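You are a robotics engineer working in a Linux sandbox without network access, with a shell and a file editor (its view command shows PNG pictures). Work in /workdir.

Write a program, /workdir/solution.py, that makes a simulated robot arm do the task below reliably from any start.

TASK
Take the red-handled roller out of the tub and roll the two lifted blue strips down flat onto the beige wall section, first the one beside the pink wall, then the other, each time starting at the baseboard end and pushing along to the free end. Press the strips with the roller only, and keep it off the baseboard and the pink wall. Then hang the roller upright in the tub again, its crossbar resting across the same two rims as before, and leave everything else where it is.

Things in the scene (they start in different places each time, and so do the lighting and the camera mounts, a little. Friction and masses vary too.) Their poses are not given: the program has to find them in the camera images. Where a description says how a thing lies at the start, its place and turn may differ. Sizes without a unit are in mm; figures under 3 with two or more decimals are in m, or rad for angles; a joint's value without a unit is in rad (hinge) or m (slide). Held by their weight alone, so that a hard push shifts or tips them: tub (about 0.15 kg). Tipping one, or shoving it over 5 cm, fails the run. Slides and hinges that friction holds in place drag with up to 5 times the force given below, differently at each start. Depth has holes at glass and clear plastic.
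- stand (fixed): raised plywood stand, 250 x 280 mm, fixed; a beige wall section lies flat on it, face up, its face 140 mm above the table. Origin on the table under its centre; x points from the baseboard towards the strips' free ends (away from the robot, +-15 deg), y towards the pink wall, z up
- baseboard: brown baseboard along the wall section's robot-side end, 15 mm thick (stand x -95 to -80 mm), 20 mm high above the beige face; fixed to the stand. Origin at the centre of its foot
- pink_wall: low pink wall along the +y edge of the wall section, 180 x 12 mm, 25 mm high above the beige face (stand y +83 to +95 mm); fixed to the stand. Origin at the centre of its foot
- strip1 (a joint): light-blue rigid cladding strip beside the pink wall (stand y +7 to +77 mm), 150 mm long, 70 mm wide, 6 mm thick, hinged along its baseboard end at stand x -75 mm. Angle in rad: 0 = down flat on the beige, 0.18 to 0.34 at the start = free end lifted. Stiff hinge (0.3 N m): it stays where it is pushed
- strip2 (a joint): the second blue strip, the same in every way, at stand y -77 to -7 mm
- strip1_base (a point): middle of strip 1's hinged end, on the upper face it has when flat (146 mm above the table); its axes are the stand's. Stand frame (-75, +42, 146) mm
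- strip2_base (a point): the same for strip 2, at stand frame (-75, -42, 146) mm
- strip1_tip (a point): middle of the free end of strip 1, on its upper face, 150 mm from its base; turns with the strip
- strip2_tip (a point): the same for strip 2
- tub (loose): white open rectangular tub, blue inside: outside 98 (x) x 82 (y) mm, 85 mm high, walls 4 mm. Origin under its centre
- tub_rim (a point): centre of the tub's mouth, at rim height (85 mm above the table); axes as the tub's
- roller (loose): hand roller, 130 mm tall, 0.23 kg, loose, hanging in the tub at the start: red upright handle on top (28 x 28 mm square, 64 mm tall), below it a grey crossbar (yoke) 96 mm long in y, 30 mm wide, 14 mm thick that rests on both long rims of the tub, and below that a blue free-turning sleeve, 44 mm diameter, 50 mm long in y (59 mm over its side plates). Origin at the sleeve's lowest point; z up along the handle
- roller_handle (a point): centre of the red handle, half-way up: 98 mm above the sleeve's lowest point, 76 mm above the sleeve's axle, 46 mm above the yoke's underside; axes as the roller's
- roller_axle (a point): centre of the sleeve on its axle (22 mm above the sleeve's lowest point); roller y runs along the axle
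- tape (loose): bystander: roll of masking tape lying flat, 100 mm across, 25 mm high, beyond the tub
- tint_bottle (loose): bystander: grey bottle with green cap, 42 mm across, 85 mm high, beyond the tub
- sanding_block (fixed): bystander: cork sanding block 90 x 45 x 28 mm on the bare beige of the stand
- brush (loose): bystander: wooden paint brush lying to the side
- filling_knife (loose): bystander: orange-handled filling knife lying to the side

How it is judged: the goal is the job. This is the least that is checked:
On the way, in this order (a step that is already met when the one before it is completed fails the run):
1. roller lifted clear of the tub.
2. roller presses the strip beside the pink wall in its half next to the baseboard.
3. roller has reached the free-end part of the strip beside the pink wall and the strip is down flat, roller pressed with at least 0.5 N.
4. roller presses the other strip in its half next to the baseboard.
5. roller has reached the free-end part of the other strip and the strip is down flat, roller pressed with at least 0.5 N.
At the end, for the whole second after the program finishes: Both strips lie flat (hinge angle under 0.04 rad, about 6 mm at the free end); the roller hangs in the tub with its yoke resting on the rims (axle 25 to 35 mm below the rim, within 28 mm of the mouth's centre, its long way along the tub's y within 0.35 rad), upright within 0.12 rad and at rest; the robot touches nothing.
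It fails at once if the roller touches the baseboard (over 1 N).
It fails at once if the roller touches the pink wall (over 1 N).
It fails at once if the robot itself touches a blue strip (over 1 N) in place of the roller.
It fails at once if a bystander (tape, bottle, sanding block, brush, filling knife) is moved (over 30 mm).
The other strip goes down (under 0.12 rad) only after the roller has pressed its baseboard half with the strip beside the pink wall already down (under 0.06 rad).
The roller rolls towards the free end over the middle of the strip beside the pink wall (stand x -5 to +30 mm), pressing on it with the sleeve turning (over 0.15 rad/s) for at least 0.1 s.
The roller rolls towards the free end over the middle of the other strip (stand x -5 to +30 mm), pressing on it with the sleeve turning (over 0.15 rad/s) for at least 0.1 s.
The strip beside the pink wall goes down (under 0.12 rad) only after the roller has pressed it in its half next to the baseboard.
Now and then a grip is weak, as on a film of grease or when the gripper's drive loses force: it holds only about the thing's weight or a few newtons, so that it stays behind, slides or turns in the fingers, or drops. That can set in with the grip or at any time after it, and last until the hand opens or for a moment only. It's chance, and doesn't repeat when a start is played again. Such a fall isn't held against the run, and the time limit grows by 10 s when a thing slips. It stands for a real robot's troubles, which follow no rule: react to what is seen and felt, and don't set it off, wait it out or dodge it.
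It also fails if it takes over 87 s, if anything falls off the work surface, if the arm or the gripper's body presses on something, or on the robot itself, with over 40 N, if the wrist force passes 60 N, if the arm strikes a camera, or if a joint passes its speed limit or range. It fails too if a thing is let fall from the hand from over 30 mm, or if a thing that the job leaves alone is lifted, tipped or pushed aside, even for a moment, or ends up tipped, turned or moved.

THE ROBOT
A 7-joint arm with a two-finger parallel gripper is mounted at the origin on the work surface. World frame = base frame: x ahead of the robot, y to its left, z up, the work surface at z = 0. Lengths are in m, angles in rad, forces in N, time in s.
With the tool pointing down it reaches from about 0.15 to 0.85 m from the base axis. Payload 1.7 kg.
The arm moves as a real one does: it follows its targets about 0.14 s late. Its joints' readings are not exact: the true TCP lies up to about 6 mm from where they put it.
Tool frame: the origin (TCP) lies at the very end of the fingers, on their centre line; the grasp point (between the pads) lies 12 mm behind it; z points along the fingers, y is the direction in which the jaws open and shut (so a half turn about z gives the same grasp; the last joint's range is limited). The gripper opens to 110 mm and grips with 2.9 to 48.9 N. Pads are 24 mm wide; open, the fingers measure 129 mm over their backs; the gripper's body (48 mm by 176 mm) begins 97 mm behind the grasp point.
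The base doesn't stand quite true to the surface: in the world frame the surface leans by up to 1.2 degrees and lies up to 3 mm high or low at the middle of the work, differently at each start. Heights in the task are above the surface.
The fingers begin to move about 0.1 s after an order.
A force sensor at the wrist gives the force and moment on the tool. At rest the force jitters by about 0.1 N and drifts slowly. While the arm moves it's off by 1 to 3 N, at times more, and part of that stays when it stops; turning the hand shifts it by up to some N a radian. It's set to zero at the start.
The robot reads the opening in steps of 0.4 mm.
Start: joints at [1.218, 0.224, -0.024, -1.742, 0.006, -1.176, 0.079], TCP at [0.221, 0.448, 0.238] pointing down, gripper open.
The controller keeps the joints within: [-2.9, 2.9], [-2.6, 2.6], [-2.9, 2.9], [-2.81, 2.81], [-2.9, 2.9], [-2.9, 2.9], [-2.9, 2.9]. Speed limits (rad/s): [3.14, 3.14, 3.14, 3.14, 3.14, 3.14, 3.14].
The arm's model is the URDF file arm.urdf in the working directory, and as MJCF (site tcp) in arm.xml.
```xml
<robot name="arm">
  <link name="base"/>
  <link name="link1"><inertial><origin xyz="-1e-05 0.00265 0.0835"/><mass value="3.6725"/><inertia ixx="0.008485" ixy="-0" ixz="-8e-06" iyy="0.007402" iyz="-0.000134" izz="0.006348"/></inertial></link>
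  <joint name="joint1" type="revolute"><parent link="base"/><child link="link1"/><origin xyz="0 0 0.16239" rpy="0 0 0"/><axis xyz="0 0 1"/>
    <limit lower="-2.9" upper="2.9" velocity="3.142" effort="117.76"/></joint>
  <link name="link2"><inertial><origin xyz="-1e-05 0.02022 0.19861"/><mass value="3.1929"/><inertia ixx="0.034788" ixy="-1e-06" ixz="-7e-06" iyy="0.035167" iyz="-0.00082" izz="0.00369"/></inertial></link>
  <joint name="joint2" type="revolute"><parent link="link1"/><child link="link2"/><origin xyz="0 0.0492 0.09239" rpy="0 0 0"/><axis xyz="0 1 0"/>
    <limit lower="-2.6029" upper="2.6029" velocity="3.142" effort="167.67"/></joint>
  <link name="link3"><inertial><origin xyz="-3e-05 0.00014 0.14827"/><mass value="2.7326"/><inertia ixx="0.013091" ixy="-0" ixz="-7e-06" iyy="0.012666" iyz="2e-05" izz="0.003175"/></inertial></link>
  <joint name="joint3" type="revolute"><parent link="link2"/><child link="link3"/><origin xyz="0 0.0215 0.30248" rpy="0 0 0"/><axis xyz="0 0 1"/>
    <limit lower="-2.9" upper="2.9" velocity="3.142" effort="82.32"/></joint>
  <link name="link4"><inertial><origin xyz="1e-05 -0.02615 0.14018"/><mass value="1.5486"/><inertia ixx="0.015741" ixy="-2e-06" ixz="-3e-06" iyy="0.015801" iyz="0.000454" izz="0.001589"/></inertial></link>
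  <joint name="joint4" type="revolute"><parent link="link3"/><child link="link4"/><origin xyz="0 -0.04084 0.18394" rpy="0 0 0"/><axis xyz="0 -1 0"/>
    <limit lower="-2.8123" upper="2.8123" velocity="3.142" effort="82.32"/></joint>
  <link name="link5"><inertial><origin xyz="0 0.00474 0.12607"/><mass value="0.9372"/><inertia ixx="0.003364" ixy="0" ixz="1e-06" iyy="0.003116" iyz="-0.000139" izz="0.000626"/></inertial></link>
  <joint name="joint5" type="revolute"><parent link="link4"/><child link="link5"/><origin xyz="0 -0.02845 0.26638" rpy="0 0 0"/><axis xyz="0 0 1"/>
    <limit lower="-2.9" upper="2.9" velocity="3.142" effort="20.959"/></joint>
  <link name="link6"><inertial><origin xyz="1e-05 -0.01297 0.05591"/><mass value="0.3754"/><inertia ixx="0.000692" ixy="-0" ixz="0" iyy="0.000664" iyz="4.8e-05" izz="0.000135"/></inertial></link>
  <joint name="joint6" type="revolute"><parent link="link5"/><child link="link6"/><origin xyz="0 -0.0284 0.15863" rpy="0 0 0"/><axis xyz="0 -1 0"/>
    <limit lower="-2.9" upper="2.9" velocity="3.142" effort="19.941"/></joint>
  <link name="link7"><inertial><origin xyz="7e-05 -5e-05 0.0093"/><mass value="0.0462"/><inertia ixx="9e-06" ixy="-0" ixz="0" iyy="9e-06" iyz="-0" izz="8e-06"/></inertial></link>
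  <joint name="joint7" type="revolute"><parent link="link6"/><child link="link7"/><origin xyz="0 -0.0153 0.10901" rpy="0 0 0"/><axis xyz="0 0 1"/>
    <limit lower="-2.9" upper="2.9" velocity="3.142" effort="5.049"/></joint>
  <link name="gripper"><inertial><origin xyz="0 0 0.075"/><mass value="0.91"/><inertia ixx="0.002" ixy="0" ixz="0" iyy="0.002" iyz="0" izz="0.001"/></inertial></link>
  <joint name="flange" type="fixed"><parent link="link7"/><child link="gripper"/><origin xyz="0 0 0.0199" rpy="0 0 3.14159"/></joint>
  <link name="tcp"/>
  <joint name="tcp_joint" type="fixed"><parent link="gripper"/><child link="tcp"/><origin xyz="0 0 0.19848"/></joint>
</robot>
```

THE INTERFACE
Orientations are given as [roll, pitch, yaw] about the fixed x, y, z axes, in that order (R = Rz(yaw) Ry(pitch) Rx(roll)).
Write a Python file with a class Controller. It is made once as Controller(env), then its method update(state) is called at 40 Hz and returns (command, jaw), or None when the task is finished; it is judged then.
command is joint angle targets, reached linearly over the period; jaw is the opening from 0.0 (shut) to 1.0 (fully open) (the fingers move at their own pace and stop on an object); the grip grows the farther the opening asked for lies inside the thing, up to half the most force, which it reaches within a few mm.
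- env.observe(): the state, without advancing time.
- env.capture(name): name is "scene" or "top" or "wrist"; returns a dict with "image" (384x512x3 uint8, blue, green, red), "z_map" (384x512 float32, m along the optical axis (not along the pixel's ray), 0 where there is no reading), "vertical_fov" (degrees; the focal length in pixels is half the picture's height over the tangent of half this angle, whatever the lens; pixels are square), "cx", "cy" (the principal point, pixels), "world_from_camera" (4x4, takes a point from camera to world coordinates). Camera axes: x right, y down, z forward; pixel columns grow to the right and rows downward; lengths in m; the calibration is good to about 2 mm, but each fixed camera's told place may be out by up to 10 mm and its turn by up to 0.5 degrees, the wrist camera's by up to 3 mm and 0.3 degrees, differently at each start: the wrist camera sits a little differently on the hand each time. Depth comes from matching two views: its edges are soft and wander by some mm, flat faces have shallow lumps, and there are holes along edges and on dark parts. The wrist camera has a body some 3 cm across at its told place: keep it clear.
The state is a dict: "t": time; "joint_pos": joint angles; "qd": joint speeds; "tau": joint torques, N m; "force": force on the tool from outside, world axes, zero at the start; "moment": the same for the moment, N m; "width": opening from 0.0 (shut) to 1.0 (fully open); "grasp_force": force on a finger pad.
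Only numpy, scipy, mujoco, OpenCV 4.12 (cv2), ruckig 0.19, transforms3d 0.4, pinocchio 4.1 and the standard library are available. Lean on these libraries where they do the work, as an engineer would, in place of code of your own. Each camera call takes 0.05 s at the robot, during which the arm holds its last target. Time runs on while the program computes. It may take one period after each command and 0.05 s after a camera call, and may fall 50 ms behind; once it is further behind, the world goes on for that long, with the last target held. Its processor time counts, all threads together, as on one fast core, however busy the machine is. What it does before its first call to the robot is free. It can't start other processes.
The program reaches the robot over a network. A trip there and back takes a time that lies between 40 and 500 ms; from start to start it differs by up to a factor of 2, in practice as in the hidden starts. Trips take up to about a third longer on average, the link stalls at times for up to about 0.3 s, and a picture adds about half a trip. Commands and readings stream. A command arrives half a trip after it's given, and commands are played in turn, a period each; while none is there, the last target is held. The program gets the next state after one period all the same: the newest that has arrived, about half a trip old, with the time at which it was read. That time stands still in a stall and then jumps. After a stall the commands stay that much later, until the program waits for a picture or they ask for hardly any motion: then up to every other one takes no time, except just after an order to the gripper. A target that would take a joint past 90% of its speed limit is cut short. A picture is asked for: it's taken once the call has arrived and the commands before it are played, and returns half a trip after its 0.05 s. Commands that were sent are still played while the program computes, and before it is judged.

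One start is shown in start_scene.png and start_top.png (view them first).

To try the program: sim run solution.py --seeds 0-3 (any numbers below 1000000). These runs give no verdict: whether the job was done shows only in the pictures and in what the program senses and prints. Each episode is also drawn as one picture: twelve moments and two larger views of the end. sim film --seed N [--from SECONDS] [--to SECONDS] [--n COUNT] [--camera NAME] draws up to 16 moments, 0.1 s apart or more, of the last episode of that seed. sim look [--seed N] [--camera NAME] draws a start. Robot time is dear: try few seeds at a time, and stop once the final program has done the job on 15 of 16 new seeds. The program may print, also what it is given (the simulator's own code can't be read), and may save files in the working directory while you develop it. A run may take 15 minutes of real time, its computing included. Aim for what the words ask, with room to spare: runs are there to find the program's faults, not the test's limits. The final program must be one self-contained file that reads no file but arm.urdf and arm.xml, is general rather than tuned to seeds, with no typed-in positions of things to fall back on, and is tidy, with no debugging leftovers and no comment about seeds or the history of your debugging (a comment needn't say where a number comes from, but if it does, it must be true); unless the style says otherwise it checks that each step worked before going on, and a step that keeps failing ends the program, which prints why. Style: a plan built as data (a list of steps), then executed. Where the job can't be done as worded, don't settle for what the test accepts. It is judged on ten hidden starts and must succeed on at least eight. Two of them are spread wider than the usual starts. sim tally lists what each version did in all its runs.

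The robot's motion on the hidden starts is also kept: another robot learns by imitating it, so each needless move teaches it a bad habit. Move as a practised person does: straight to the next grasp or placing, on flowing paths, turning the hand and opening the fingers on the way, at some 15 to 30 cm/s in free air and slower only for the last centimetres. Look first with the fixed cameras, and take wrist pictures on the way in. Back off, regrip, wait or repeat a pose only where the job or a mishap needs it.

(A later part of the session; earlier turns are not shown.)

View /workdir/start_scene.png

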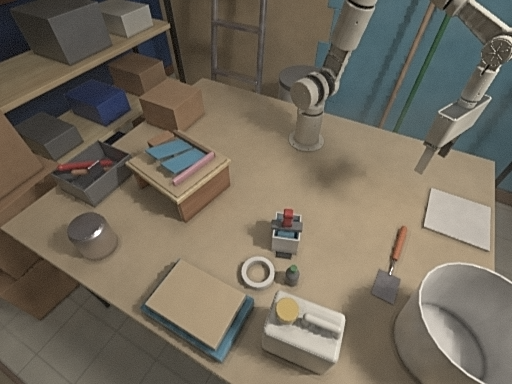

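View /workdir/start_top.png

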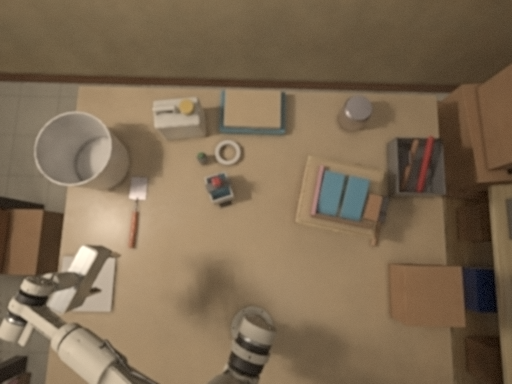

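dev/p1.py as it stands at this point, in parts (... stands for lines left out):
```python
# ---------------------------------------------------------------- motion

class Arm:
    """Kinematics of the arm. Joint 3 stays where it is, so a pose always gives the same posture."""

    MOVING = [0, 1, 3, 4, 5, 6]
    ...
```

```bash
cd /workdir; cat > solution.py <<'E'
"""Roll two lifted cladding strips flat with a hand roller, then hang the roller back in its tub.

The job is the list PLAN at the end of this file. Each step is a generator that yields once per
control period and checks its own result; a mishap puts remedial steps in front of the one it broke.
"""
import itertools
from collections import Counter, deque
from dataclasses import dataclass
from typing import Callable

import cv2
import mujoco
import numpy as np
import ruckig
from scipy.interpolate import BSpline
from scipy.optimize import least_squares
from scipy.spatial import KDTree
from scipy.spatial.transform import Rotation

DT = 0.025
UP = np.array([0.0, 0.0, 1.0])


# ---------------------------------------------------------------- geometry

@dataclass(frozen=True)
class Pose:
    p: np.ndarray
    R: np.ndarray

    @staticmethod
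    def of(p=(0, 0, 0), turn=(0, 0, 0)):
        return Pose(np.array(p, float), Rotation.from_rotvec(turn).as_matrix())

    def __mul__(self, other):
        return Pose(self.p + self.R @ other.p, self.R @ other.R)

    def inv(self):
        return Pose(-self.R.T @ self.p, self.R.T)

    def to_world(self, points):
        return np.asarray(points) @ self.R.T + self.p

    def to_local(self, points):
        return (np.asarray(points) - self.p) @ self.R

    def raised(self, dz):
        return Pose(self.p + dz * UP, self.R)

    def slid(self, dz):
        """Moved along its own z axis."""
        return Pose(self.p + dz * self.R[:, 2], self.R)

    @property
    def yaw(self):
        return np.arctan2(self.R[1, 0], self.R[0, 0])

    @property
    def tilt(self):
        return np.arccos(np.clip(self.R[2, 2], -1, 1))


class Box:
    """A box given by its three ranges and the radius of its edges, in mm."""

    def __init__(self, x, y, z, radius=0.0):
        ranges = np.array([x, y, z]) / 1000
        self.radius = radius / 1000
        self.centre = ranges.mean(1)
        self.core = np.ptp(ranges, axis=1) / 2 - self.radius
        self.corners = self.centre + self.core * list(itertools.product((-1, 1), repeat=3))

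    def distance(self, points):
        d = np.abs(points - self.centre) - self.core
        return np.linalg.norm(np.maximum(d, 0), axis=-1) + np.minimum(d.max(-1), 0) - self.radius

    def holds(self, image):
        """Mask of the pixels of a point image that lie in the box."""
        half = self.core + self.radius
        return cv2.inRange(image, tuple(self.centre - half), tuple(self.centre + half)) > 0


HALF_TURN = Pose.of(turn=np.pi * UP)

# The roller's frame has its origin at the sleeve's lowest point.
HANDLE = Box((-14, 14), (-14, 14), (66, 130), radius=5)
YOKE = Box((-15, 15), (-48, 48), (52, 66), radius=2)
AROUND_ROLLER = Box((-35, 35), (-58, 58), (-8, 142))
HANDLE_WIDTH, ROLLER_HEIGHT, YOKE_UNDERSIDE, YOKE_TOP = 0.028, 0.130, 0.052, 0.066
SLEEVE_RADIUS, SLEEVE_HALF_LENGTH = 0.022, 0.0295

# The tub's frame has its origin at the centre of its mouth.
TUB_HEIGHT = 0.085
TUB_WALLS = [Box((-49, 49), (37, 41), (-85, 0)), Box((-49, 49), (-41, -37), (-85, 0)),
             Box((45, 49), (-41, 41), (-85, 0)), Box((-49, -45), (-41, 41), (-85, 0))]
AROUND_RIM = Box((-80, 80), (-70, 70), (-26, 6))

# The stand's frame is raised to the upper face of a flat strip.
STAND_HEIGHT, FACE_Z = 0.146, -0.006
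AROUND_WALL_SECTION = Box((-125, 125), (-135, 135), (-35, 75))
PINK_WALL = Box((-90, 90), (83, 95), (-6, 19), radius=2)
STRIP = Box((0, 150), (-35, 35), (-6, 0))
HINGE_X, STRIP_Y = -0.075, (0.042, -0.042)

# The hand, in the tool frame; the fingers are shown at the opening used for approaching.
JAW_SPAN, APPROACH_OPENING = 0.110, 0.056
FINGERS = [Box((-12, 12), (28, 38), (-109, 0)), Box((-12, 12), (-38, -28), (-109, 0))]
HAND_BODY = [Box((-24, 24), (-88, 88), (-198, -109)), Box((-55, 55), (-55, 55), (-340, -198)),
             Box((0, 102), (-45, 45), (-200, -160))]

# The jaws close along the rolling direction, so the pads' faces take the push on the sleeve, and the
# fingertips end just above the yoke, which stops a handle that slides up under the pressing force.
POINTING_DOWN = Pose.of(turn=np.pi * np.sqrt([0.5, 0.5, 0]))
WORKING_GRIP = POINTING_DOWN.raised(YOKE_TOP + 0.0035)

FREE_SPEED, NEAR_SPEED, ROLLING_SPEED = 0.27, 0.12, 0.05
CRUISE_HEIGHT, HOVER_HEIGHT = 0.075, 0.050      # of the sleeve over a flat strip
STROKE_START, STROKE_FLAT, STROKE_END = -0.048, 0.025, 0.066    # stand x of the axle
PRESS_DEPTH = 0.004     # target below the surface: the arm's give turns it into some 15 to 20 N
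FIRM_FORCE = 12.5       # more than the stiffest hinge resists at the strip's free end
EASING_FORCE, OVERLOAD_FORCE = 26.0, 42.0
FLAT_ANGLE = 0.025
TRIES = 4


def sleeve_distance(points):
    radial = np.hypot(points[..., 0], points[..., 2] - SLEEVE_RADIUS) - SLEEVE_RADIUS
    return np.maximum(radial, np.abs(points[..., 1]) - SLEEVE_HALF_LENGTH)


def roller_distance(points):
    return np.minimum.reduce([HANDLE.distance(points), YOKE.distance(points), sleeve_distance(points)])


def strip_pose(stand, index, angle):
    return stand * Pose.of([HINGE_X, STRIP_Y[index], 0], (0, -angle, 0))


def ease(u):
    u = np.clip(u, 0, 1)
    return u * u * (3 - 2 * u)


# ---------------------------------------------------------------- perception

def thin(rows, count):
    return rows[np.linspace(0, len(rows) - 1, count).astype(int)] if len(rows) > count else rows


def solve(residuals, size):
    """Robust least squares on residuals in m, starting from zero."""
    return least_squares(lambda x: 1000 * residuals(x), np.zeros(size), loss="cauchy",
                         x_scale="jac", ftol=1e-3, max_nfev=14).x


class View:
    """One picture: its points in the world frame and its colour masks."""

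    def __init__(self, shot):
        self.depth = z = np.asarray(shot["z_map"], np.float32)
        rows, columns = z.shape
        self.focal = rows / 2 / np.tan(np.radians(shot["vertical_fov"]) / 2)
        self.centre = np.array([shot["cx"], shot["cy"]])
        matrix = np.asarray(shot["world_from_camera"])
        self.camera = Pose(matrix[:3, 3], matrix[:3, :3])
        u = ((np.arange(columns) - shot["cx"]) / self.focal).astype(np.float32)
        v = ((np.arange(rows) - shot["cy"]) / self.focal).astype(np.float32)
        self.points = cv2.transform(cv2.merge([u * z, v[:, None] * z, z]), matrix[:3])
        self.valid = z > 0
        step = cv2.morphologyEx(z, cv2.MORPH_GRADIENT, np.ones((3, 3), np.uint8))
        self.smooth = self.valid & (step < 0.03 * z)

        hsv = cv2.cvtColor(cv2.blur(shot["image"], (3, 3)).astype(np.float32), cv2.COLOR_BGR2HSV)
        hue, saturation, self.brightness = cv2.split(hsv)
        self.grey = saturation < 0.15
        self.red = ((hue < 12) | (hue > 340)) & (saturation > 0.36) & (self.brightness > 30)
        self.reddish = ((hue < 20) | (hue > 330)) & (saturation > 0.38)
        self.pink = ((hue < 8) | (hue > 310)) & (saturation > 0.1) & (saturation < 0.4) & (self.brightness > 70)
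        self.blue = (hue > 165) & (hue < 230) & (saturation > 0.12) & (self.brightness > 45)

    def local(self, pose):
        """The picture's points in another frame."""
        inverse = pose.inv()
        return cv2.transform(self.points, np.c_[inverse.R, inverse.p])

    def project(self, points):
        c = self.camera.to_local(points)
        return c[:, :2] / c[:, 2:] * self.focal + self.centre

    def outline(self, colour, part):
        """Edge pixels of the colour patch that holds a part, except where something nearer hides it."""
        if not part.any():
            return np.zeros((0, 2))
        kernel = np.ones((11, 11), np.uint8)
        patch = colour & (cv2.dilate(part.astype(np.uint8), kernel) > 0)
        patch = cv2.morphologyEx(patch.astype(np.uint8), cv2.MORPH_CLOSE, kernel[:5, :5])
        contours, _ = cv2.findContours(patch, cv2.RETR_EXTERNAL, cv2.CHAIN_APPROX_NONE)
        u, v = np.vstack(contours)[:, 0].T
        nearest = cv2.erode(np.where(self.valid, self.depth, 9), kernel)
        own = cv2.erode(np.where(part, self.depth, 9), kernel)
        keep = (nearest[v, u] > own[v, u] - 0.012) & (u > 1) & (v > 1)
        keep &= (u < patch.shape[1] - 2) & (v < patch.shape[0] - 2)
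        return thin(np.c_[u, v][keep], 150)

    def outline_error(self, pixels, pose, box):
        """Distances (m) from edge pixels to the silhouette of a box."""
        corners = pose.to_world(box.corners)
        image = self.project(corners)
        order = cv2.convexHull(image.astype(np.float32), returnPoints=False)[:, 0]
        hull = image[order]
        sides = np.roll(hull, -1, 0) - hull
        offsets = pixels[:, None] - hull
        along = np.clip((offsets * sides).sum(2) / (sides * sides).sum(1), 0, 1)
        gaps = np.linalg.norm(offsets - along[..., None] * sides, axis=2)
        inside = (offsets[..., 0] * sides[:, 1] < offsets[..., 1] * sides[:, 0]).all(1)
        pixel_size = self.camera.to_local(corners[order])[gaps.argmin(1), 2] / self.focal
        return (np.where(inside, -1, 1) * gaps.min(1) + 0.5) * pixel_size - box.radius


def blobs(mask, least, join=3):
    """Connected patches of a mask, largest first."""
    joined = cv2.morphologyEx(mask.astype(np.uint8), cv2.MORPH_CLOSE, np.ones((join, join), np.uint8))
    _, labels, stats, _ = cv2.connectedComponentsWithStats(joined)
    area = stats[1:, cv2.CC_STAT_AREA]
    return [mask & (labels == i + 1) for i in np.argsort(-area) if area[i] >= least]


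def table_heights(view):
    """Each pixel's height above the table (NaN beyond the arm's reach), and the table's plane."""
    x, y, z = cv2.split(view.points)
    near = view.valid & (x > 0.1) & (x * x + y * y < 0.9 ** 2)
    table = thin(view.points[near & (np.abs(z) < 0.04)], 1500)
    A = np.c_[table[:, :2], np.ones(len(table))]
    plane = least_squares(lambda c: A @ c - table[:, 2], [0, 0, np.median(table[:, 2])], jac=lambda c: A,
                          loss="cauchy", f_scale=0.003).x
    return np.where(near, z - plane[0] * x - plane[1] * y - plane[2], np.nan), plane


def spot_stand(view, height, plane):
    """Rough pose of the stand in a fixed camera's picture, or None."""
    raised = (height > 0.125) & (height < 0.225)
    pink = view.points[view.pink & raised][:, :2]
    for blob in blobs(view.blue & raised, 200, join=9):
        blue = view.points[blob & view.smooth][:, :2]
        if len(blue) < 100:
            continue
        centre, size, degrees = cv2.minAreaRect(np.ascontiguousarray(blue))
        wall = pink[np.linalg.norm(pink - centre, axis=1) < 0.14] - centre
        if min(size) < 0.125 or max(size) > 0.19 or len(wall) < 15:
            continue
        towards_wall = np.median(wall, axis=0)
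        yaws = np.radians(degrees + 90 * np.arange(4))
        yaw = yaws[np.argmax(np.cos(yaws) * towards_wall[1] - np.sin(yaws) * towards_wall[0])]
        return Pose.of([*centre, plane @ [*centre, 1] + STAND_HEIGHT], yaw * UP)
    return None


def spot_roller(view, height, plane):
    """Rough pose of the hanging roller in a fixed camera's picture, or None."""
    for blob in blobs(view.red & (height > 0.115) & (height < 0.19), 10):
        points = view.points[blob]
        if np.percentile(height[blob], 90) < 0.135 or np.ptp(points[:, :2], axis=0).max() > 0.07:
            continue
        centre = np.median(points[:, :2], axis=0)
        around = height[np.hypot(view.points[..., 0] - centre[0], view.points[..., 1] - centre[1]) < 0.055]
        if np.mean((around > 0.05) & (around < 0.115)) > 0.25:
            top = plane @ [*centre, 1] + TUB_HEIGHT - YOKE_UNDERSIDE + ROLLER_HEIGHT
            return upright_pose(view, np.r_[centre, top])
    return None


def upright_pose(view, top):
    """Rough pose of an upright roller from its handle's top and the direction its yoke runs in."""
    around = view.points[view.valid & ~view.red] - top.astype(np.float32)
    reach = np.hypot(around[:, 0], around[:, 1])
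    around = thin(around[(reach > 0.02) & (reach < 0.048) & (around[:, 2] < -0.04)], 1000)
    if len(around) < 30:
        return None
    yaws = np.radians(np.arange(-90, 90, 3))
    on_yoke = np.abs(np.outer(np.cos(yaws), around[:, 0]) + np.outer(np.sin(yaws), around[:, 1])) < 0.015
    height = np.clip(around[:, 2] + ROLLER_HEIGHT - YOKE_TOP, -0.025, 0.003)
    yaw = yaws[np.argmax(on_yoke @ (height - height.mean()))]
    return Pose.of(top - ROLLER_HEIGHT * UP, yaw * UP)


def fit_roller(view, guess, usable, axes):
    """Refine the roller's place, and its turn about the given axes of its own frame; None if it isn't there."""
    pivot = Pose.of(HANDLE.centre)
    pose = guess
    for gate in (0.012, 0.005):
        local = view.local(pose)
        near = usable & AROUND_ROLLER.holds(local)
        handle = near & view.red
        red = thin(view.points[handle & view.smooth], 200)
        if len(red) < 50:
            return None
        handle_outline = view.outline(view.red, handle)
        yoke = near & view.grey & view.smooth
        yoke[yoke] = YOKE.distance(local[yoke]) < gate
        grey = thin(view.points[yoke], 200)
        yoke_outline = np.zeros((0, 2))
        if len(grey) > 50:
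            shade = np.abs(view.brightness / np.median(view.brightness[yoke]) - 1) < 0.25
            edge = view.outline(view.grey & shade, yoke & shade)
            yoke_outline = edge[view.outline_error(edge, pose, HANDLE) > 0.004]

        def moved(x):
            return pose * pivot * Pose.of(x[:3], x[3:] @ axes) * pivot.inv()

        def residuals(x):
            at = moved(x)
            return np.r_[HANDLE.distance(at.to_local(red)), view.outline_error(handle_outline, at, HANDLE),
                         YOKE.distance(at.to_local(grey)), view.outline_error(yoke_outline, at, YOKE)]

        pose = moved(solve(residuals, 3 + len(axes)))
    return pose if np.median(np.abs(HANDLE.distance(pose.to_local(red)))) < 0.003 else None


def rank_rollers(view, usable, poses):
    """Candidate poses of the roller, those that explain most red, grey and blue points first."""
    R, p = np.float32([pose.R for pose in poses]), np.float32([pose.p for pose in poses])
    score = np.zeros(len(poses))
    for colour, distance, count in ((view.red, HANDLE.distance, 60), (view.grey, YOKE.distance, 100),
                                    (view.blue, sleeve_distance, 50)):
        points = thin(view.points[usable & colour & view.smooth], count)
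        score += np.exp(-(distance((points - p[:, None]) @ R) / 0.004) ** 2).sum(1)
    return [poses[i] for i in np.argsort(-score)]


def find_hanging_roller(view, usable, expected):
    """Pose of an upright roller near the expected one in a wrist picture, or None."""
    red = view.points[usable & view.red & view.smooth]
    red = red[np.linalg.norm(red - expected.to_world(HANDLE.centre), axis=1) < 0.07]
    if len(red) < 100:
        return None
    top = np.median(red[red[:, 2] > np.percentile(red[:, 2], 90) - 0.004], axis=0)
    guess = upright_pose(view, top.astype(float))
    return guess and fit_roller(view, guess, usable, UP[None])


def find_held_roller(view, usable, tool, grip):
    """Pose of the roller in the hand, where it may have slid or swung between the pads, or None."""
    pads = tool.slid(-0.02)
    relative = pads.inv() * tool * grip.inv()
    swings = [pads * Pose.of(turn=(0, angle, 0)) * relative for angle in np.radians(np.arange(-90, 91, 10))]
    poses = [pose.slid(dz) for pose in swings for dz in np.arange(-0.05, 0.031, 0.005)]
    close = usable & Box((-120, 120), (-50, 50), (-70, 110)).holds(view.local(tool))
    return fit_roller(view, rank_rollers(view, close, poses)[0], usable, grip.R[:, 1][None])


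def find_fallen_roller(view, usable, handle):
    """Pose of a roller that lies any way up with its handle near the given point, or None."""
    distance = np.linalg.norm(view.points - np.float32(handle), axis=2)
    patch = next(iter(blobs(usable & view.red & (distance < 0.07), 150, join=9)), None)
    if patch is None:
        return None
    seen = view.points[patch].mean(0)
    centre = seen + 0.011 * (seen - view.camera.p) / np.linalg.norm(seen - view.camera.p)
    turns = [(yaw, lean, spin) for lean in range(0, 181, 15) for spin in range(0, 180, 15)
             for yaw in np.linspace(0, 360, 1 + int(24 * np.sin(np.radians(lean))), endpoint=False)]
    poses = [Pose(centre, R).slid(dz - HANDLE.centre[2]) for dz in (-0.018, 0, 0.012)
             for R in Rotation.from_euler("ZYZ", turns, degrees=True).as_matrix()]
    close = usable & (np.linalg.norm(view.points - np.float32(centre), axis=2) < 0.105)
    fits = [fit_roller(view, pose, usable, np.eye(3)) for pose in rank_rollers(view, close, poses)[:5]]
    fits = [pose for pose in fits if pose]
    return rank_rollers(view, close, fits)[0] if fits else None


def fit_tub(view, guess, roller):
    """Refine the place and yaw of the tub's mouth, leaving out what belongs to the roller; None if unseen."""
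    tub = guess
    for _ in range(2):
        points = thin(view.points[view.valid & AROUND_RIM.holds(view.local(tub))], 1200)
        points = thin(points[roller_distance(roller.to_local(points)) > 0.006], 300)
        if len(points) < 100:
            return None

        def moved(x):
            return tub * Pose.of([x[0], x[1], 0], x[2] * UP)

        def residuals(x):
            local = moved(x).to_local(points) + 0.002 * UP      # soft depth edges lower the thin rim
            return np.min([wall.distance(local) for wall in TUB_WALLS], axis=0)

        x = solve(residuals, 3)
        misfit, tub = np.median(np.abs(residuals(x))), moved(x)
    return tub if misfit < 0.004 else None


def fit_stand(view, guess, angles, usable, first):
    """Refine the stand's pose and both hinge angles; None if the picture does not match.

    The first fit needs the pink wall and also finds the lean of the beige face; later ones keep that lean.
    """
    stand, angles = guess, np.array(angles)
    axes = np.eye(3) if first else UP[None]
    for _ in range(2):
        local = view.local(stand)
        near = usable & AROUND_WALL_SECTION.holds(local)
        x, y, _ = cv2.split(local)
        wall = np.any([np.zeros_like(near), *blobs(near & view.pink & (y > 0.05), 150)], axis=0)
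        if first and wall.sum() < 400:
            return None
        if first:
            y = y - np.median(y[wall]) + PINK_WALL.centre[1]
        strips = [near & view.blue & (np.abs(y - middle) < 0.04) for middle in STRIP_Y]
        bare = (np.abs(y) < 0.07) & (x > 0.09) & (x < 0.112) | (np.abs(x) < 0.1) & (y > 0.105) & (y < 0.125)
        face_points = thin(view.points[near & view.smooth & bare & ~view.blue], 200)
        wall_points = thin(view.points[wall & view.smooth], 120)
        strip_points = [thin(view.points[strip & view.smooth], 200) for strip in strips]
        if min(len(face_points), *map(len, strip_points)) < 100:
            return None
        wall_outline = view.outline(view.pink, wall)
        strip_outlines = [view.outline(view.blue, strip) for strip in strips]

        def moved(v):
            return stand * Pose.of(v[2:5], v[5:] @ axes)

        def residuals(v):
            at = moved(v)
            parts = [at.to_local(face_points)[:, 2] - FACE_Z, PINK_WALL.distance(at.to_local(wall_points)),
                     view.outline_error(wall_outline, at, PINK_WALL)]
            for i in range(2):
                strip = strip_pose(at, i, angles[i] + v[i])
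                parts += [strip.to_local(strip_points[i])[:, 2], view.outline_error(strip_outlines[i], strip, STRIP)]
            return np.concatenate(parts)

        v = solve(residuals, 5 + len(axes))
        misfit, stand, angles = np.median(np.abs(residuals(v))), moved(v), angles + v[:2]
    return (stand, angles) if misfit < 0.002 and stand.tilt < 0.06 else None


def strip_angles(view, stand, usable):
    """First guess of both hinge angles from the blue points on the strips' outer halves."""
    x, y, z = cv2.split(view.local(stand))
    outer = usable & view.blue & (x > 0) & (x < 0.08) & (np.abs(z) < 0.07)
    parts = [outer & (np.abs(y - middle) < 0.025) for middle in STRIP_Y]
    return [np.median(np.arctan2(z[part], x[part] - HINGE_X)) if part.any() else 0.0 for part in parts]


# ---------------------------------------------------------------- motion

class Arm:
    """Kinematics of the arm. Joint 3 stays where it is, so a pose always gives the same posture."""

    MOVING = [0, 1, 3, 4, 5, 6]

    def __init__(self):
        self.model = mujoco.MjModel.from_xml_path("arm.xml")
        self.data = mujoco.MjData(self.model)
        self.site = self.model.site("tcp").id
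        self.limits = self.model.jnt_range[:, 1] - 0.04

    def tool(self, q):
        self.data.qpos[:] = q
        mujoco.mj_kinematics(self.model, self.data)
        return Pose(self.data.site_xpos[self.site].copy(), self.data.site_xmat[self.site].reshape(3, 3).copy())

    def joints(self, target, q):
        """Joint angles near q that put the tool at target, or None."""
        q, jacobian = q.copy(), np.zeros((6, 7))
        for _ in range(40):
            now = self.tool(q)
            error = np.r_[target.p - now.p, Rotation.from_matrix(target.R @ now.R.T).as_rotvec()]
            if np.abs(error).max() < 2e-5:
                q[6] = (q[6] + np.pi) % (2 * np.pi) - np.pi
                return q if (np.abs(q) < self.limits).all() else None
            mujoco.mj_comPos(self.model, self.data)
            mujoco.mj_jacSite(self.model, self.data, jacobian[:3], jacobian[3:], self.site)
            J = jacobian[:, self.MOVING]
            step = np.linalg.solve(J.T @ J + 1e-5 * np.eye(6), J.T @ error)
            q[self.MOVING] += step / max(1.0, np.abs(step).max() / 0.4)
        return None

    def effort(self, targets, q):
        """Joint travel from q through the targets; infinite if one is out of reach or near the wrist's singularity."""
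        travel = 0.0
        for target in targets:
            reached = self.joints(target, q)
            if reached is None or reached[5] > -0.3:
                return np.inf
            travel, q = travel + np.linalg.norm(reached - q), reached
        return travel


def timing(length, speed, acceleration=0.8):
    """Shares of a path's length, one per control period, on a jerk-limited profile from rest to rest."""
    request = ruckig.InputParameter(1)
    request.current_position, request.target_position = [0.0], [length]
    request.max_velocity, request.max_acceleration, request.max_jerk = [speed], [acceleration], [6 * acceleration]
    profile = ruckig.Trajectory(1)
    ruckig.Ruckig(1).calculate(request, profile)
    times = np.linspace(0, profile.duration, int(profile.duration / DT) + 2)[1:]
    return np.array([profile.at_time(t)[0][0] for t in times]) / length


def curve(start, corners, end, speed, turn_during):
    """Poses, one per period, from start to end along a spline that rounds off the given corners."""
    polygon = np.array([start.p, *corners, end.p])
    degree = min(2, len(polygon) - 1)
    knots = np.r_[[0] * degree, np.linspace(0, 1, len(polygon) - degree + 1), [1] * degree]
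    points = BSpline(knots, polygon, degree)(np.linspace(0, 1, 400))
    arc = np.r_[0, np.cumsum(np.linalg.norm(np.diff(points, axis=0), axis=1) + 1e-8)]
    turn = Rotation.from_matrix(end.R @ start.R.T).as_rotvec()
    first, last = turn_during
    turning_time = np.linalg.norm(turn) / (last - first)     # at a mean rate of 1 rad/s
    for share in timing(max(arc[-1], speed * turning_time), speed):
        point = np.array([np.interp(share * arc[-1], arc, axis) for axis in points.T])
        yield Pose(point, Rotation.from_rotvec(turn * ease((share - first) / (last - first))).as_matrix() @ start.R)


class Failure(Exception):
    """The job cannot go on."""


class Mishap(Exception):
    """A step went wrong; it is tried again after the remedial steps."""

    def __init__(self, why, *remedy):
        super().__init__(why)
        self.remedy = remedy


class Robot:
    """The targets sent to the arm and the gripper, and the moves that set them."""

    MAX_STEP = 0.065

    def __init__(self, env):
        self.env, self.arm = env, Arm()
        self.state = env.observe()
        self.q = np.array(self.state["joint_pos"], float)
        self.step = np.zeros(7)
        self.target = self.arm.tool(self.q)
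        self.opening = self.width
        self.camera_mount = self.target.inv() * self.look("wrist").camera

    @property
    def width(self):
        return self.state["width"] * JAW_SPAN

    @property
    def tool(self):
        return self.arm.tool(self.state["joint_pos"])

    @property
    def lift(self):
        """Upward force on the tool."""
        return self.state["force"][2]

    def look(self, camera):
        shot = self.env.capture(camera)
        self.state = self.env.observe()
        self.step = np.zeros(7)
        return View(shot)

    def look_past_fingers(self):
        """A wrist picture, the tool's pose at that moment, and the pixels that don't show the fingers."""
        view = self.look("wrist")
        tool = view.camera * self.camera_mount.inv()
        x, y, z = cv2.split(view.local(tool))
        hand = (np.abs(x) < 0.018) & (np.abs(y) > self.width / 2 - 0.002) & (z < 0.004) | (z < -0.09)
        return view, tool, view.valid & ~hand

    def set_joints(self, q):
        self.step, self.q = q - self.q, q
        self.target = self.arm.tool(q)

    def aim(self, pose):
        q = self.arm.joints(pose, self.q)
        if q is None or np.abs(q - self.q).max() > self.MAX_STEP:
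            raise Failure("the path leaves the arm's range")
        self.set_joints(q)

    def glide(self, end, speed, corners=(), turn_during=(0.0, 1.0)):
        for pose in curve(self.target, corners, end, speed, turn_during):
            self.aim(pose)
            yield

    def swing(self, end):
        """Move in joint space: for large turns of the hand, well above everything."""
        start, goal = self.q, self.arm.joints(end, self.q)
        if goal is None:
            raise Failure("a pose is out of the arm's range")
        travel = max(np.abs(goal - start).max(), 4 * np.linalg.norm(end.p - self.target.p), 1e-3)
        for share in timing(travel, 1.0, acceleration=2.5):
            self.set_joints(start + share * (goal - start))
            yield

    def brake(self):
        step = self.step
        if np.abs(step).max() > 5e-4:
            for share in np.linspace(1, 0, 9)[1:]:
                self.set_joints(self.q + share * step)
                yield

    def until(self, condition, seconds):
        """Hold still until the condition is met; tell whether it was."""
        self.step = np.zeros(7)
        deadline = self.state["t"] + seconds
        while not condition():
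            if self.state["t"] > deadline:
                return False
            yield
        return True

    def open(self):
        self.opening = APPROACH_OPENING
        if not (yield from self.until(lambda: self.width > HANDLE_WIDTH + 0.006, 2.0)):
            raise Failure("the gripper does not open")

    def close(self):
        """Shut the jaws and wait until they have stopped, on something or on each other."""
        self.opening = 0.0
        yield from self.until(lambda: self.state["grasp_force"] > 20 or self.width < 0.015, 1.6)


# ---------------------------------------------------------------- the job

class Job:
    """What is known about the scene, and the steps that act on it."""

    def __init__(self, robot):
        self.robot = robot
        self.stand = self.tub = None
        self.roller = None          # its pose while it hangs in the tub
        self.grip = None            # the tool's pose in the roller's frame while it is held
        self.grip_width = None
        self.stand_measured = False
        self.overview = None

    def watch(self):
        """Checks made in every period."""
        robot = self.robot
        if self.grip and robot.width < 0.018:
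            self.grip = None
            raise Mishap("the roller slipped out of the fingers", FETCH)
        if np.linalg.norm(robot.state["force"]) > OVERLOAD_FORCE:
            raise Mishap("the hand met a high force", BACK_OFF)

    def back_off(self):
        yield from self.robot.glide(self.robot.target.raised(0.03), NEAR_SPEED)

    def survey(self):
        for camera in ("top", "scene"):
            view = self.robot.look(camera)
            height, plane = table_heights(view)
            self.overview = self.overview or view
            self.stand = self.stand or spot_stand(view, height, plane)
            self.roller = self.roller or spot_roller(view, height, plane)
            if self.stand and self.roller:
                return
            yield
        raise Mishap(f"the fixed cameras don't show the {'roller' if self.stand else 'stand'}")

    # ---- taking the roller

    def easier_way_round(self, roller, grip, then=()):
        """The roller looks the same after a half turn: pick the frame that turns the arm's joints least."""
        robot = self.robot
        return min((roller, roller * HALF_TURN), key=lambda pose: robot.arm.effort([pose * grip, *then], robot.q))

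    def hover_with_open_hand(self, hover):
        robot = self.robot
        robot.opening = APPROACH_OPENING
        start = robot.target
        distance = np.linalg.norm((hover.p - start.p)[:2])
        if Rotation.from_matrix(hover.R @ start.R.T).magnitude() > 2.0 or start.R[2, 2] > -0.95:
            yield from robot.glide(start.raised(max(0.01, self.stand.p[2] + 0.14 - start.p[2])), FREE_SPEED)
            yield from robot.swing(hover)
        elif distance > 0.04:
            crest = np.r_[(0.5 * start.p + 0.5 * hover.p)[:2], max(self.stand.p[2] + 0.13, hover.p[2])]
            yield from robot.glide(hover, FREE_SPEED, [crest])
        elif distance > 0.01 or start.p[2] < hover.p[2] - 0.02:
            yield from robot.glide(hover, FREE_SPEED, [np.r_[start.p[:2], hover.p[2]]], turn_during=(0.6, 1.0))

    def take(self):
        robot = self.robot
        then = [self.over_strip(0) * WORKING_GRIP]
        expected = self.easier_way_round(self.roller, WORKING_GRIP, then)
        yield from self.hover_with_open_hand((expected * WORKING_GRIP).raised(0.115))

        view, _, usable = robot.look_past_fingers()
        roller = find_hanging_roller(view, usable, expected)
        tub = roller and fit_tub(view, roller.raised(YOKE_UNDERSIDE), roller)
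        if not tub:
            raise Mishap("the wrist camera doesn't show the roller hanging in the tub", *([FETCH] if self.tub else []))
        self.roller, self.tub = self.easier_way_round(roller, WORKING_GRIP, then), tub

        grasp = self.roller * WORKING_GRIP
        yield from robot.glide(grasp, 0.16, [grasp.raised(0.095).p, grasp.raised(0.06).p], turn_during=(0.0, 0.6))
        yield from robot.close()
        if abs(robot.width - HANDLE_WIDTH) > 0.0015 or robot.state["grasp_force"] < 10:
            why = f"the jaws closed to {1000 * robot.width:.0f} mm with {robot.state['grasp_force']:.0f} N"
            yield from robot.open()
            raise Mishap(why)
        self.grip, self.grip_width = WORKING_GRIP, robot.width

    # ---- carrying it

    def carry(self, roller):
        """Rise, cross above the stand and come down to the given pose of the roller, in one curve."""
        robot = self.robot
        start, end = robot.target, roller * self.grip
        if np.linalg.norm((end.p - start.p)[:2]) < 0.02:
            yield from robot.glide(end, NEAR_SPEED)
            return
        cruise = self.stand.p[2] + CRUISE_HEIGHT + end.p[2] - roller.p[2]
        corners = [np.r_[start.p[:2], cruise], np.r_[end.p[:2], cruise]]
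        if (start * self.grip.inv()).p[2] < self.tub.p[2]:
            corners.insert(0, start.raised(0.02).p)
        yield from robot.glide(end, FREE_SPEED, corners, turn_during=(0.25, 1.0))

    def look_while_holding(self):
        """Take a wrist picture and measure how the roller now sits in the hand."""
        view, tool, usable = self.robot.look_past_fingers()
        self.watch()
        roller = find_held_roller(view, usable, tool, self.grip)
        if not roller:
            raise Mishap("the wrist camera doesn't show the roller in the hand")
        self.grip = roller.inv() * tool
        return view, roller, usable & ~AROUND_ROLLER.holds(view.local(roller))

    # ---- rolling

    def over_strip(self, index):
        return self.stand * Pose.of([STROKE_START, STRIP_Y[index], HOVER_HEIGHT])

    def grip_is_sound(self):
        """Whether the jaws still clamp the handle, rather than the yoke, with their usual force."""
        return abs(self.robot.width - self.grip_width) < 0.0013 and self.robot.state["grasp_force"] > 10

    def roll(self, index):
        yield from self.carry(self.over_strip(index))
        view, _, usable = self.look_while_holding()
        shift = self.grip.p - WORKING_GRIP.p
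        if not self.grip_is_sound() or abs(shift[1]) > 0.009 or abs(shift[2]) > 0.012 or self.grip.tilt < np.pi - 0.15:
            raise Mishap("the roller sits badly in the hand", HANG, TAKE)

        found = fit_stand(view, self.stand, strip_angles(view, self.stand, usable), usable, not self.stand_measured)
        if not found:
            raise Mishap("the wrist camera doesn't show the strips")
        (self.stand, angles), self.stand_measured = found, True
        if index == 1 and angles[0] > FLAT_ANGLE:
            raise Mishap(f"the first strip still stands at {angles[0]:.2f} rad", ROLL_FIRST)
        yield from self.stroke(index, max(angles[index], 0.0))

    def stroke(self, index, angle):
        """Touch down by the baseboard and roll to the free end, easing the strip down on the way."""
        robot = self.robot
        unloaded = robot.lift

        def tool_at(x, z):
            return self.stand * Pose.of([x, STRIP_Y[index], z]) * self.grip

        def planned_height(x):
            down = ease((x - STROKE_START) / (STROKE_FLAT - STROKE_START))
            slope = angle * (1 - down)
            surface = (x - HINGE_X) * np.tan(slope) + SLEEVE_RADIUS * (1 / np.cos(slope) - 1)
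            return surface - PRESS_DEPTH * (1 + down) / 2

        yield from robot.glide(tool_at(STROKE_START, planned_height(STROKE_START)), 0.09)

        along = STROKE_START + (STROKE_END - STROKE_START) * timing(STROKE_END - STROKE_START, ROLLING_SPEED, 0.4)
        deepest = min(YOKE_TOP - self.grip.p[2], 0) - 2.5 * PRESS_DEPTH
        offset, lead, felt = 0.0, PRESS_DEPTH, []
        for tick in range(len(along) + round(2.0 / DT)):
            felt_x, _, felt_z = self.stand.to_local((robot.tool * self.grip.inv()).p)
            force = robot.lift - unloaded
            felt.append((felt_x, felt_z, force))
            if not self.grip_is_sound():
                raise Mishap("the grip gave way while pressing", HANG, TAKE)
            if tick >= len(along):
                if felt_x > STROKE_END - 0.02 and force > FIRM_FORCE and felt[-8][1] - felt_z < 0.0006:
                    break
                lead += 0.003 * DT * (force < FIRM_FORCE + 2)

            # The target trails the measured height, so the force holds up if the handle slides in the pads.
            x = along[min(tick, len(along) - 1)]
            wanted = planned = planned_height(x)
            if felt_x > 0.005:
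                wanted = max(min(wanted, felt_z - lead), deepest)
            if force > EASING_FORCE:
                wanted = max(wanted, felt_z - 1.2 * PRESS_DEPTH)
            offset += np.clip(wanted - planned - offset, -0.015 * DT, 0.015 * DT)
            robot.aim(tool_at(x, planned + offset))
            yield
        else:
            raise Mishap("the strip gave no firm stop at its free end")

        xs, _, forces = np.array(felt).T
        if forces[xs < 0.0].max() < 2.0 or forces[xs < 0.03][-3:].max() < 2.0:
            raise Mishap("the roller was not felt on the strip all along")

    # ---- hanging it up

    def hang(self):
        robot = self.robot
        seat = self.easier_way_round(self.tub.raised(-YOKE_UNDERSIDE), self.grip)
        yield from self.carry(seat.raised(YOKE_UNDERSIDE + 0.035))
        view, roller, _ = self.look_while_holding()
        self.tub = fit_tub(view, self.tub, roller) or self.tub
        if roller.tilt > 0.1 or np.linalg.norm((roller.p - self.tub.p)[:2]) > 0.012 or roller.p[2] < self.tub.p[2] + 0.02:
            raise Mishap("the roller is not lined up over the tub")
        unloaded = robot.lift

        seat = self.easier_way_round(self.tub.raised(-YOKE_UNDERSIDE), self.grip)
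        end = (seat * self.grip).raised(-0.001)
        corners = [end.raised(YOKE_UNDERSIDE + height).p for height in (0.018, 0.0)]
        for _ in robot.glide(end, NEAR_SPEED, corners, turn_during=(0.0, 0.3)):
            yield
            if robot.lift - unloaded > 8 and robot.tool.p[2] > end.p[2] + 0.012:
                raise Mishap("the roller caught on the tub", BACK_OFF)

        def resting():
            return robot.lift - unloaded > 1.5 and robot.tool.p[2] < end.p[2] + 0.005

        yield from robot.until(lambda: resting() or robot.tool.p[2] < end.p[2] + 0.001, 1.0)
        while not resting() and robot.target.p[2] > end.p[2] - 0.005:
            robot.aim(robot.target.raised(-0.005 * DT))
            yield

        self.grip = None
        yield from robot.open()
        yield from robot.glide(robot.target.slid(-0.105), 0.2)
        view, _, usable = robot.look_past_fingers()
        roller = find_hanging_roller(view, usable, seat) if robot.target.R[2, 2] < -0.95 else seat
        if not roller or not self.hangs(roller):
            raise Mishap("the roller does not hang in the tub", FETCH)
        self.roller = roller

    def hangs(self, roller):
        local = self.tub.inv() * roller
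        x, y, z = local.to_world(YOKE_UNDERSIDE * UP)
        return abs(x) < 0.022 and abs(y) < 0.012 and abs(z) < 0.005 and abs(local.R[1, 1]) > 0.97 and local.tilt < 0.1

    # ---- after a drop

    def spot_handle(self):
        """Where a fixed camera shows a red patch that was not there at the start, or None."""
        before = self.overview.points[self.overview.valid & self.overview.reddish]
        before = KDTree(before[np.linalg.norm((before - self.tub.p)[:, :2], axis=1) > 0.07])
        for camera in ("top", "scene"):
            view = self.robot.look(camera)
            height, _ = table_heights(view)
            for blob in blobs(view.red & (height > 0.005) & (height < 0.25), 12):
                points = view.points[blob]
                if np.ptp(points, axis=0).max() < 0.1 and np.median(before.query(points)[0]) > 0.02:
                    return np.median(points, axis=0).astype(float)
        return None

    def rescue_grip(self, roller, surroundings):
        """The least awkward grip on the handle that is clear of other things and can hang the roller up."""
        robot = self.robot
        room = self.overview.points[self.overview.valid][::3]
        room = room[(room[:, 2] < 0.3) & (np.linalg.norm(room[:, :2] - roller.p[:2], axis=1) < 0.45)]
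        seat = self.tub.raised(-YOKE_UNDERSIDE)

        def clearance(tool, boxes, points):
            return min(box.distance(tool.to_local(points)).min(initial=1.0) for box in boxes)

        options = []
        for side, lean, flip, along in itertools.product(range(4), (0, 25, 40, 55), (0, 1), (0.094, 0.108)):
            grip = (Pose.of(along * UP, side * np.pi / 2 * UP) * Pose.of(turn=(np.radians(lean), 0, 0))
                    * POINTING_DOWN * Pose.of(turn=flip * np.pi * UP)).slid(0.003 if lean else 0.015)
            tool = roller * grip
            slant = np.pi - tool.tilt
            if slant < 0.95 and clearance(tool, FINGERS, surroundings) > 0.003:
                options.append((slant + 0.8 * np.radians(lean) + 10 * (along - 0.094), grip, tool))
        best, best_cost = None, np.inf
        for awkwardness, grip, tool in sorted(options, key=lambda option: option[0]):
            if awkwardness > best_cost or clearance(tool, HAND_BODY, room) < 0.015:
                continue
            for place in (seat * grip, seat * HALF_TURN * grip):
                cost = awkwardness + 0.1 * robot.arm.effort([tool.raised(0.2), tool, place.raised(0.2), place], robot.q)
                if cost < best_cost:
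                    best, best_cost = (grip, place), cost
        return best

    def fetch(self):
        """Get the roller back into the working grip from wherever it came to rest."""
        robot = self.robot
        robot.opening = APPROACH_OPENING
        high = self.stand.p[2] + 0.17
        if robot.target.p[2] < high - 0.06:
            yield from robot.glide(robot.target.raised(high - 0.05 - robot.target.p[2]), FREE_SPEED)
        handle = self.spot_handle()
        if handle is None:
            yield from robot.swing(Pose(np.r_[0.6 * robot.target.p[:2], high], robot.target.R))
            handle = self.spot_handle()
        if handle is None:
            raise Mishap("the fixed cameras don't show the dropped roller")

        frame = self.easier_way_round(Pose.of(np.r_[handle[:2], max(handle[2] + 0.1, high - 0.09)], self.tub.yaw * UP),
                                      POINTING_DOWN, [self.over_strip(0) * WORKING_GRIP])
        yield from self.hover_with_open_hand(frame * POINTING_DOWN)
        view, _, usable = robot.look_past_fingers()
        roller = find_hanging_roller(view, usable, self.roller)
        if roller and self.hangs(roller):
            self.roller = roller
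            return [TAKE]
        roller = find_fallen_roller(view, usable, handle)
        if not roller:
            raise Mishap("the wrist camera doesn't show the dropped roller")
        surroundings = thin(view.points[usable & view.smooth], 15000)
        choice = self.rescue_grip(roller, surroundings[roller_distance(roller.to_local(surroundings)) > 0.006])
        if not choice:
            raise Mishap("the dropped roller lies where the hand can't take it")
        grip, place = choice

        grasp = roller * grip
        ready = grasp.slid(-0.06)
        yield from robot.swing(Pose(np.r_[ready.p[:2], max(ready.p[2] + 0.02, robot.target.p[2])], ready.R))
        yield from robot.glide(grasp, NEAR_SPEED, [ready.p, grasp.slid(-0.03).p])
        yield from robot.close()
        if abs(robot.width - HANDLE_WIDTH) > 0.004:
            yield from robot.open()
            yield from robot.glide(ready, NEAR_SPEED)
            raise Mishap("the jaws missed the dropped roller's handle")
        self.grip = grip
        yield from robot.glide(grasp.raised(max(high - grasp.p[2], 0.14)), 0.18)
        yield from robot.swing(place.raised(high - place.p[2]))
        self.look_while_holding()
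        return [HANG, TAKE]


@dataclass(frozen=True)
class Step:
    name: str
    action: Callable
    arguments: tuple = ()


SURVEY = Step("find the stand and the roller", Job.survey)
TAKE = Step("take the roller", Job.take)
ROLL_FIRST = Step("roll the strip beside the pink wall", Job.roll, (0,))
ROLL_SECOND = Step("roll the other strip", Job.roll, (1,))
HANG = Step("hang the roller in the tub", Job.hang)
FETCH = Step("fetch the dropped roller", Job.fetch)
BACK_OFF = Step("back off", Job.back_off)

PLAN = [SURVEY, TAKE, ROLL_FIRST, ROLL_SECOND, HANG]


class Controller:
    def __init__(self, env):
        self.robot = Robot(env)
        self.job = Job(self.robot)
        self.ticks = self.execute(PLAN)

    def execute(self, plan):
        steps, failures = deque(plan), Counter()
        while steps:
            step = steps[0]
            try:
                action = step.action(self.job, *step.arguments)
                while True:
                    next(action)
                    yield
                    if step is not BACK_OFF:
                        self.job.watch()
            except StopIteration as done:
                steps.popleft()
                steps.extendleft(reversed(done.value or ()))
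            except (Mishap, Failure) as trouble:
                print(f"{self.robot.state['t']:.1f} s, {step.name}: {trouble}")
                yield from self.robot.brake()
                failures[step] += 1
                if isinstance(trouble, Failure) or failures[step] >= TRIES:
                    print(f"Stopping: could not {step.name}.")
                    return
                steps.extendleft(reversed(trouble.remedy))
        print("Both strips are rolled flat and the roller hangs in the tub.")

    def update(self, state):
        self.robot.state = state
        try:
            next(self.ticks)
        except StopIteration:
            return None
        return self.robot.q, self.robot.opening / JAW_SPAN
E
cat > dev/wrap.py <<'E'

# ---- dev instrumentation
import pickle as _pk, time as _tm
_Base=Controller
def _s(p): return None if p is None else (np.round(p.p*1000,1).tolist(),np.degrees(Rotation.from_matrix(p.R).as_euler('xyz')).round(1).tolist())
_look=Robot.look
_D={'shots':[],'log':[],'strokes':[]}
class _Env:
    def __init__(s,e): s.e=e
    def observe(s): return s.e.observe()
    def capture(s,n):
        c=s.e.capture(n);_D['shots'].append((n,s.e.observe(),c));return c
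def _wrapgen(name):
    f=getattr(Job,name)
    def g(self,*a):
        t0=self.robot.state['t'];n0=len(_D['log']);u=self.robot.lift
        try: r=yield from f(self,*a)
        finally:
          if name=='stroke':
            L=[(self.stand.to_local((self.robot.arm.tool(st['joint_pos'])*self.grip.inv()).p)*1000,st['force'][2]-u,st['grasp_force']) for st,q,j in _D['log'][n0:]] if self.grip else []
            out=[]
            for x in(-46,-35,-20,0,15,30,45,999):
                k=next((l for l in L if l[0][0]>x and l[0][2]<25),L[-1] if L else None)
                if k:out.append(f"{k[0][0]:.0f}:{k[0][2]:.1f}/{k[1]:.0f}N")
            print(f"  stroke{a[0]} ang {a[1]:.3f} t {t0:.1f}-{self.robot.state['t']:.1f}",' '.join(out),'gf',round(self.robot.state['grasp_force'],1))
        return r
    setattr(Job,name,g)
_wrapgen('stroke')
_lw=Job.look_while_holding
def _lw2(self):
    r=_lw(self);print(f"  {self.robot.state['t']:.1f} held",_s(WORKING_GRIP*self.grip.inv()),round(self.robot.width*1000,1),round(self.robot.state['grasp_force'],1));return r
Job.look_while_holding=_lw2
_fs=fit_stand
def fit_stand(v,g,a,u,f):
    r=_fs(v,g,a,u,f);print('  stand',r and (_s(g.inv()*r[0]),r[1].round(3)),_s(g) if f else '');return r
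_ft=fit_tub
def fit_tub(v,g,ro):
    r=_ft(v,g,ro);print('  tub',r and _s(g.inv()*r),_s(g));return r
_h=Job.hangs
def _h2(s,r): print('  hangs',_s(s.tub.inv()*r));return _h(s,r)
Job.hangs=_h2
class Controller(_Base):
    def __init__(s,env): super().__init__(_Env(env))
    def update(s,st):
        r=super().update(st)
        if r is None:
            n=f'data/r_{int(_tm.time()*1000)%10**8}.pkl';print(n);_pk.dump(_D,open(n,'wb'));return None
        r=_inject(s,st,r)
        _D['log'].append((st,r[0].copy(),r[1]));return r
def _inject(s,st,r): return r
E
cat solution.py dev/wrap.py > dev/run.py; sim run dev/run.py --seeds 0-2
```

```text
seed 0: ran (25.59 s, 0.23 s of it while the program computed)
  peaks (forces smoothed over 0.04 s; joint_speed as a share of its limit): {'wrist_N': 16.26, 'joint_speed': 0.38}
  printed:
      tub ([5.1, 1.4, 0.0], [0.0, 0.0, 1.6]) ([508.1, -99.1, 85.9], [0.0, 0.0, 14.8])
      10.6 held ([1.7, -0.9, -5.2], [-0.8, 0.0, -0.0]) 27.9 24.4
      stand (([-0.2, -1.2, -0.0], [-0.0, 0.2, 0.2]), array([0.299, 0.296])) ([546.1, 276.1, 151.7], [0.0, 0.0, -9.8])
      stroke0 ang 0.299 t 10.6-13.9 -45:10.5/13N -34:13.2/17N -20:11.9/14N 1:5.4/12N 15:0.4/10N 31:-0.7/14N 46:-0.8/14N 60:-0.9/14N gf 24.4
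      15.5 held ([1.7, -0.4, -5.2], [-0.6, 0.0, -0.0]) 27.9 24.4
      stand (([-4.2, -3.1, -1.6], [0.0, 0.0, -2.1]), array([0.003, 0.293])) 
      stroke1 ang 0.293 t 15.5-18.9 -46:8.9/9N -34:10.4/7N -20:8.7/5N 0:2.4/4N 15:0.1/15N 30:-0.1/18N 45:-0.2/17N 60:-0.3/17N gf 24.4
      21.3 held ([1.9, -1.3, -5.0], [-1.1, 0.0, -0.0]) 27.9 24.4
      tub ([-0.1, -0.5, 0.0], [0.0, 0.0, -0.4]) ([512.7, -96.5, 85.9], [0.0, 0.0, 16.4])
      hangs ([-0.3, -0.8, -51.7], [0.0, 0.0, 0.5])
    Both strips are rolled flat and the roller hangs in the tub.
    data/r_15391124.pkl
seed 1: ran (22.46 s, 0.17 s of it while the program computed)
  peaks (forces smoothed over 0.04 s; joint_speed as a share of its limit): {'wrist_N': 17.8, 'joint_speed': 0.28}
  printed:
      tub ([0.9, -1.9, 0.0], [0.0, 0.0, -0.1]) ([508.3, 145.2, 84.3], [0.0, 0.0, -4.7])
      7.1 held ([-0.5, -1.8, -0.4], [-1.2, 0.0, 0.0]) 27.9 24.2
      stand (([-0.3, -4.6, 4.5], [0.0, 1.5, -3.2]), array([0.312, 0.269])) ([448.6, -272.3, 142.4], [0.0, 0.0, 13.4])
      stroke0 ang 0.312 t 7.1-10.5 -46:9.4/9N -34:12.3/15N -20:10.9/12N 1:4.2/10N 15:-0.3/17N 31:-0.4/19N 46:-0.4/20N 61:-0.4/19N gf 24.2
      12.0 held ([-0.5, 0.8, -0.8], [-0.0, 0.0, -0.0]) 27.9 24.2
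      stand (([2.4, -3.1, -0.0], [0.0, 0.0, -1.6]), array([-0.002,  0.267])) 
      stroke1 ang 0.267 t 12.0-15.5 -45:7.6/7N -34:10.2/15N -19:10.1/16N 0:4.5/13N 15:-0.6/11N 31:-1.0/19N 46:-1.0/19N 61:-1.0/19N gf 24.4
      18.2 held ([-0.9, 1.6, -0.8], [0.5, 0.0, -0.0]) 27.9 24.4
      tub ([1.0, -0.3, 0.0], [0.0, 0.0, -0.0]) ([509.0, 143.3, 84.3], [0.0, 0.0, -4.8])
      hangs ([1.0, -1.4, -52.3], [0.0, 0.0, 1.8])
    Both strips are rolled flat and the roller hangs in the tub.
    data/r_15391140.pkl
seed 2: ran (10.79 s, 0.39 s of it while the program computed)
  peaks (forces smoothed over 0.04 s; joint_speed as a share of its limit): {'wrist_N': 3.61, 'joint_speed': 0.42}
  printed:
      tub ([-4.1, 2.1, 0.0], [0.0, 0.0, -0.1]) ([407.7, 147.2, 85.3], [0.0, 0.0, 17.3])
      7.5 held ([1.6, 1.3, -0.5], [0.1, 0.0, 0.0]) 27.9 24.4
      stand None ([502.9, -318.7, 152.6], [0.0, 0.0, -9.4])
    7.5 s, roll the strip beside the pink wall: the wrist camera doesn't show the strips
      8.2 held ([1.6, 1.7, -0.6], [0.3, 0.0, -0.0]) 27.9 24.4
      stand None ([502.9, -318.7, 152.6], [0.0, 0.0, -9.4])
    8.2 s, roll the strip beside the pink wall: the wrist camera doesn't show the strips
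      8.7 held ([1.6, 2.1, -0.5], [0.5, 0.0, 0.0]) 27.9 24.4
      stand None ([502.9, -318.7, 152.6], [0.0, 0.0, -9.4])
    8.7 s, roll the strip beside the pink wall: the wrist camera doesn't show the strips
      9.3 held ([1.6, 2.2, -0.7], [0.6, 0.0, 0.0]) 27.9 24.4
      stand None ([502.9, -318.7, 152.6], [0.0, 0.0, -9.4])
    9.3 s, roll the strip beside the pink wall: the wrist camera doesn't show the strips
    Stopping: could not roll the strip beside the pink wall.
    data/r_15383194.pkl
seed 0 drawn, picture: /workdir/pics/film_15_0.png
seed 1 drawn, picture: /workdir/pics/film_15_1.png
seed 2 drawn, picture: /workdir/pics/film_15_2.png
3 run
```

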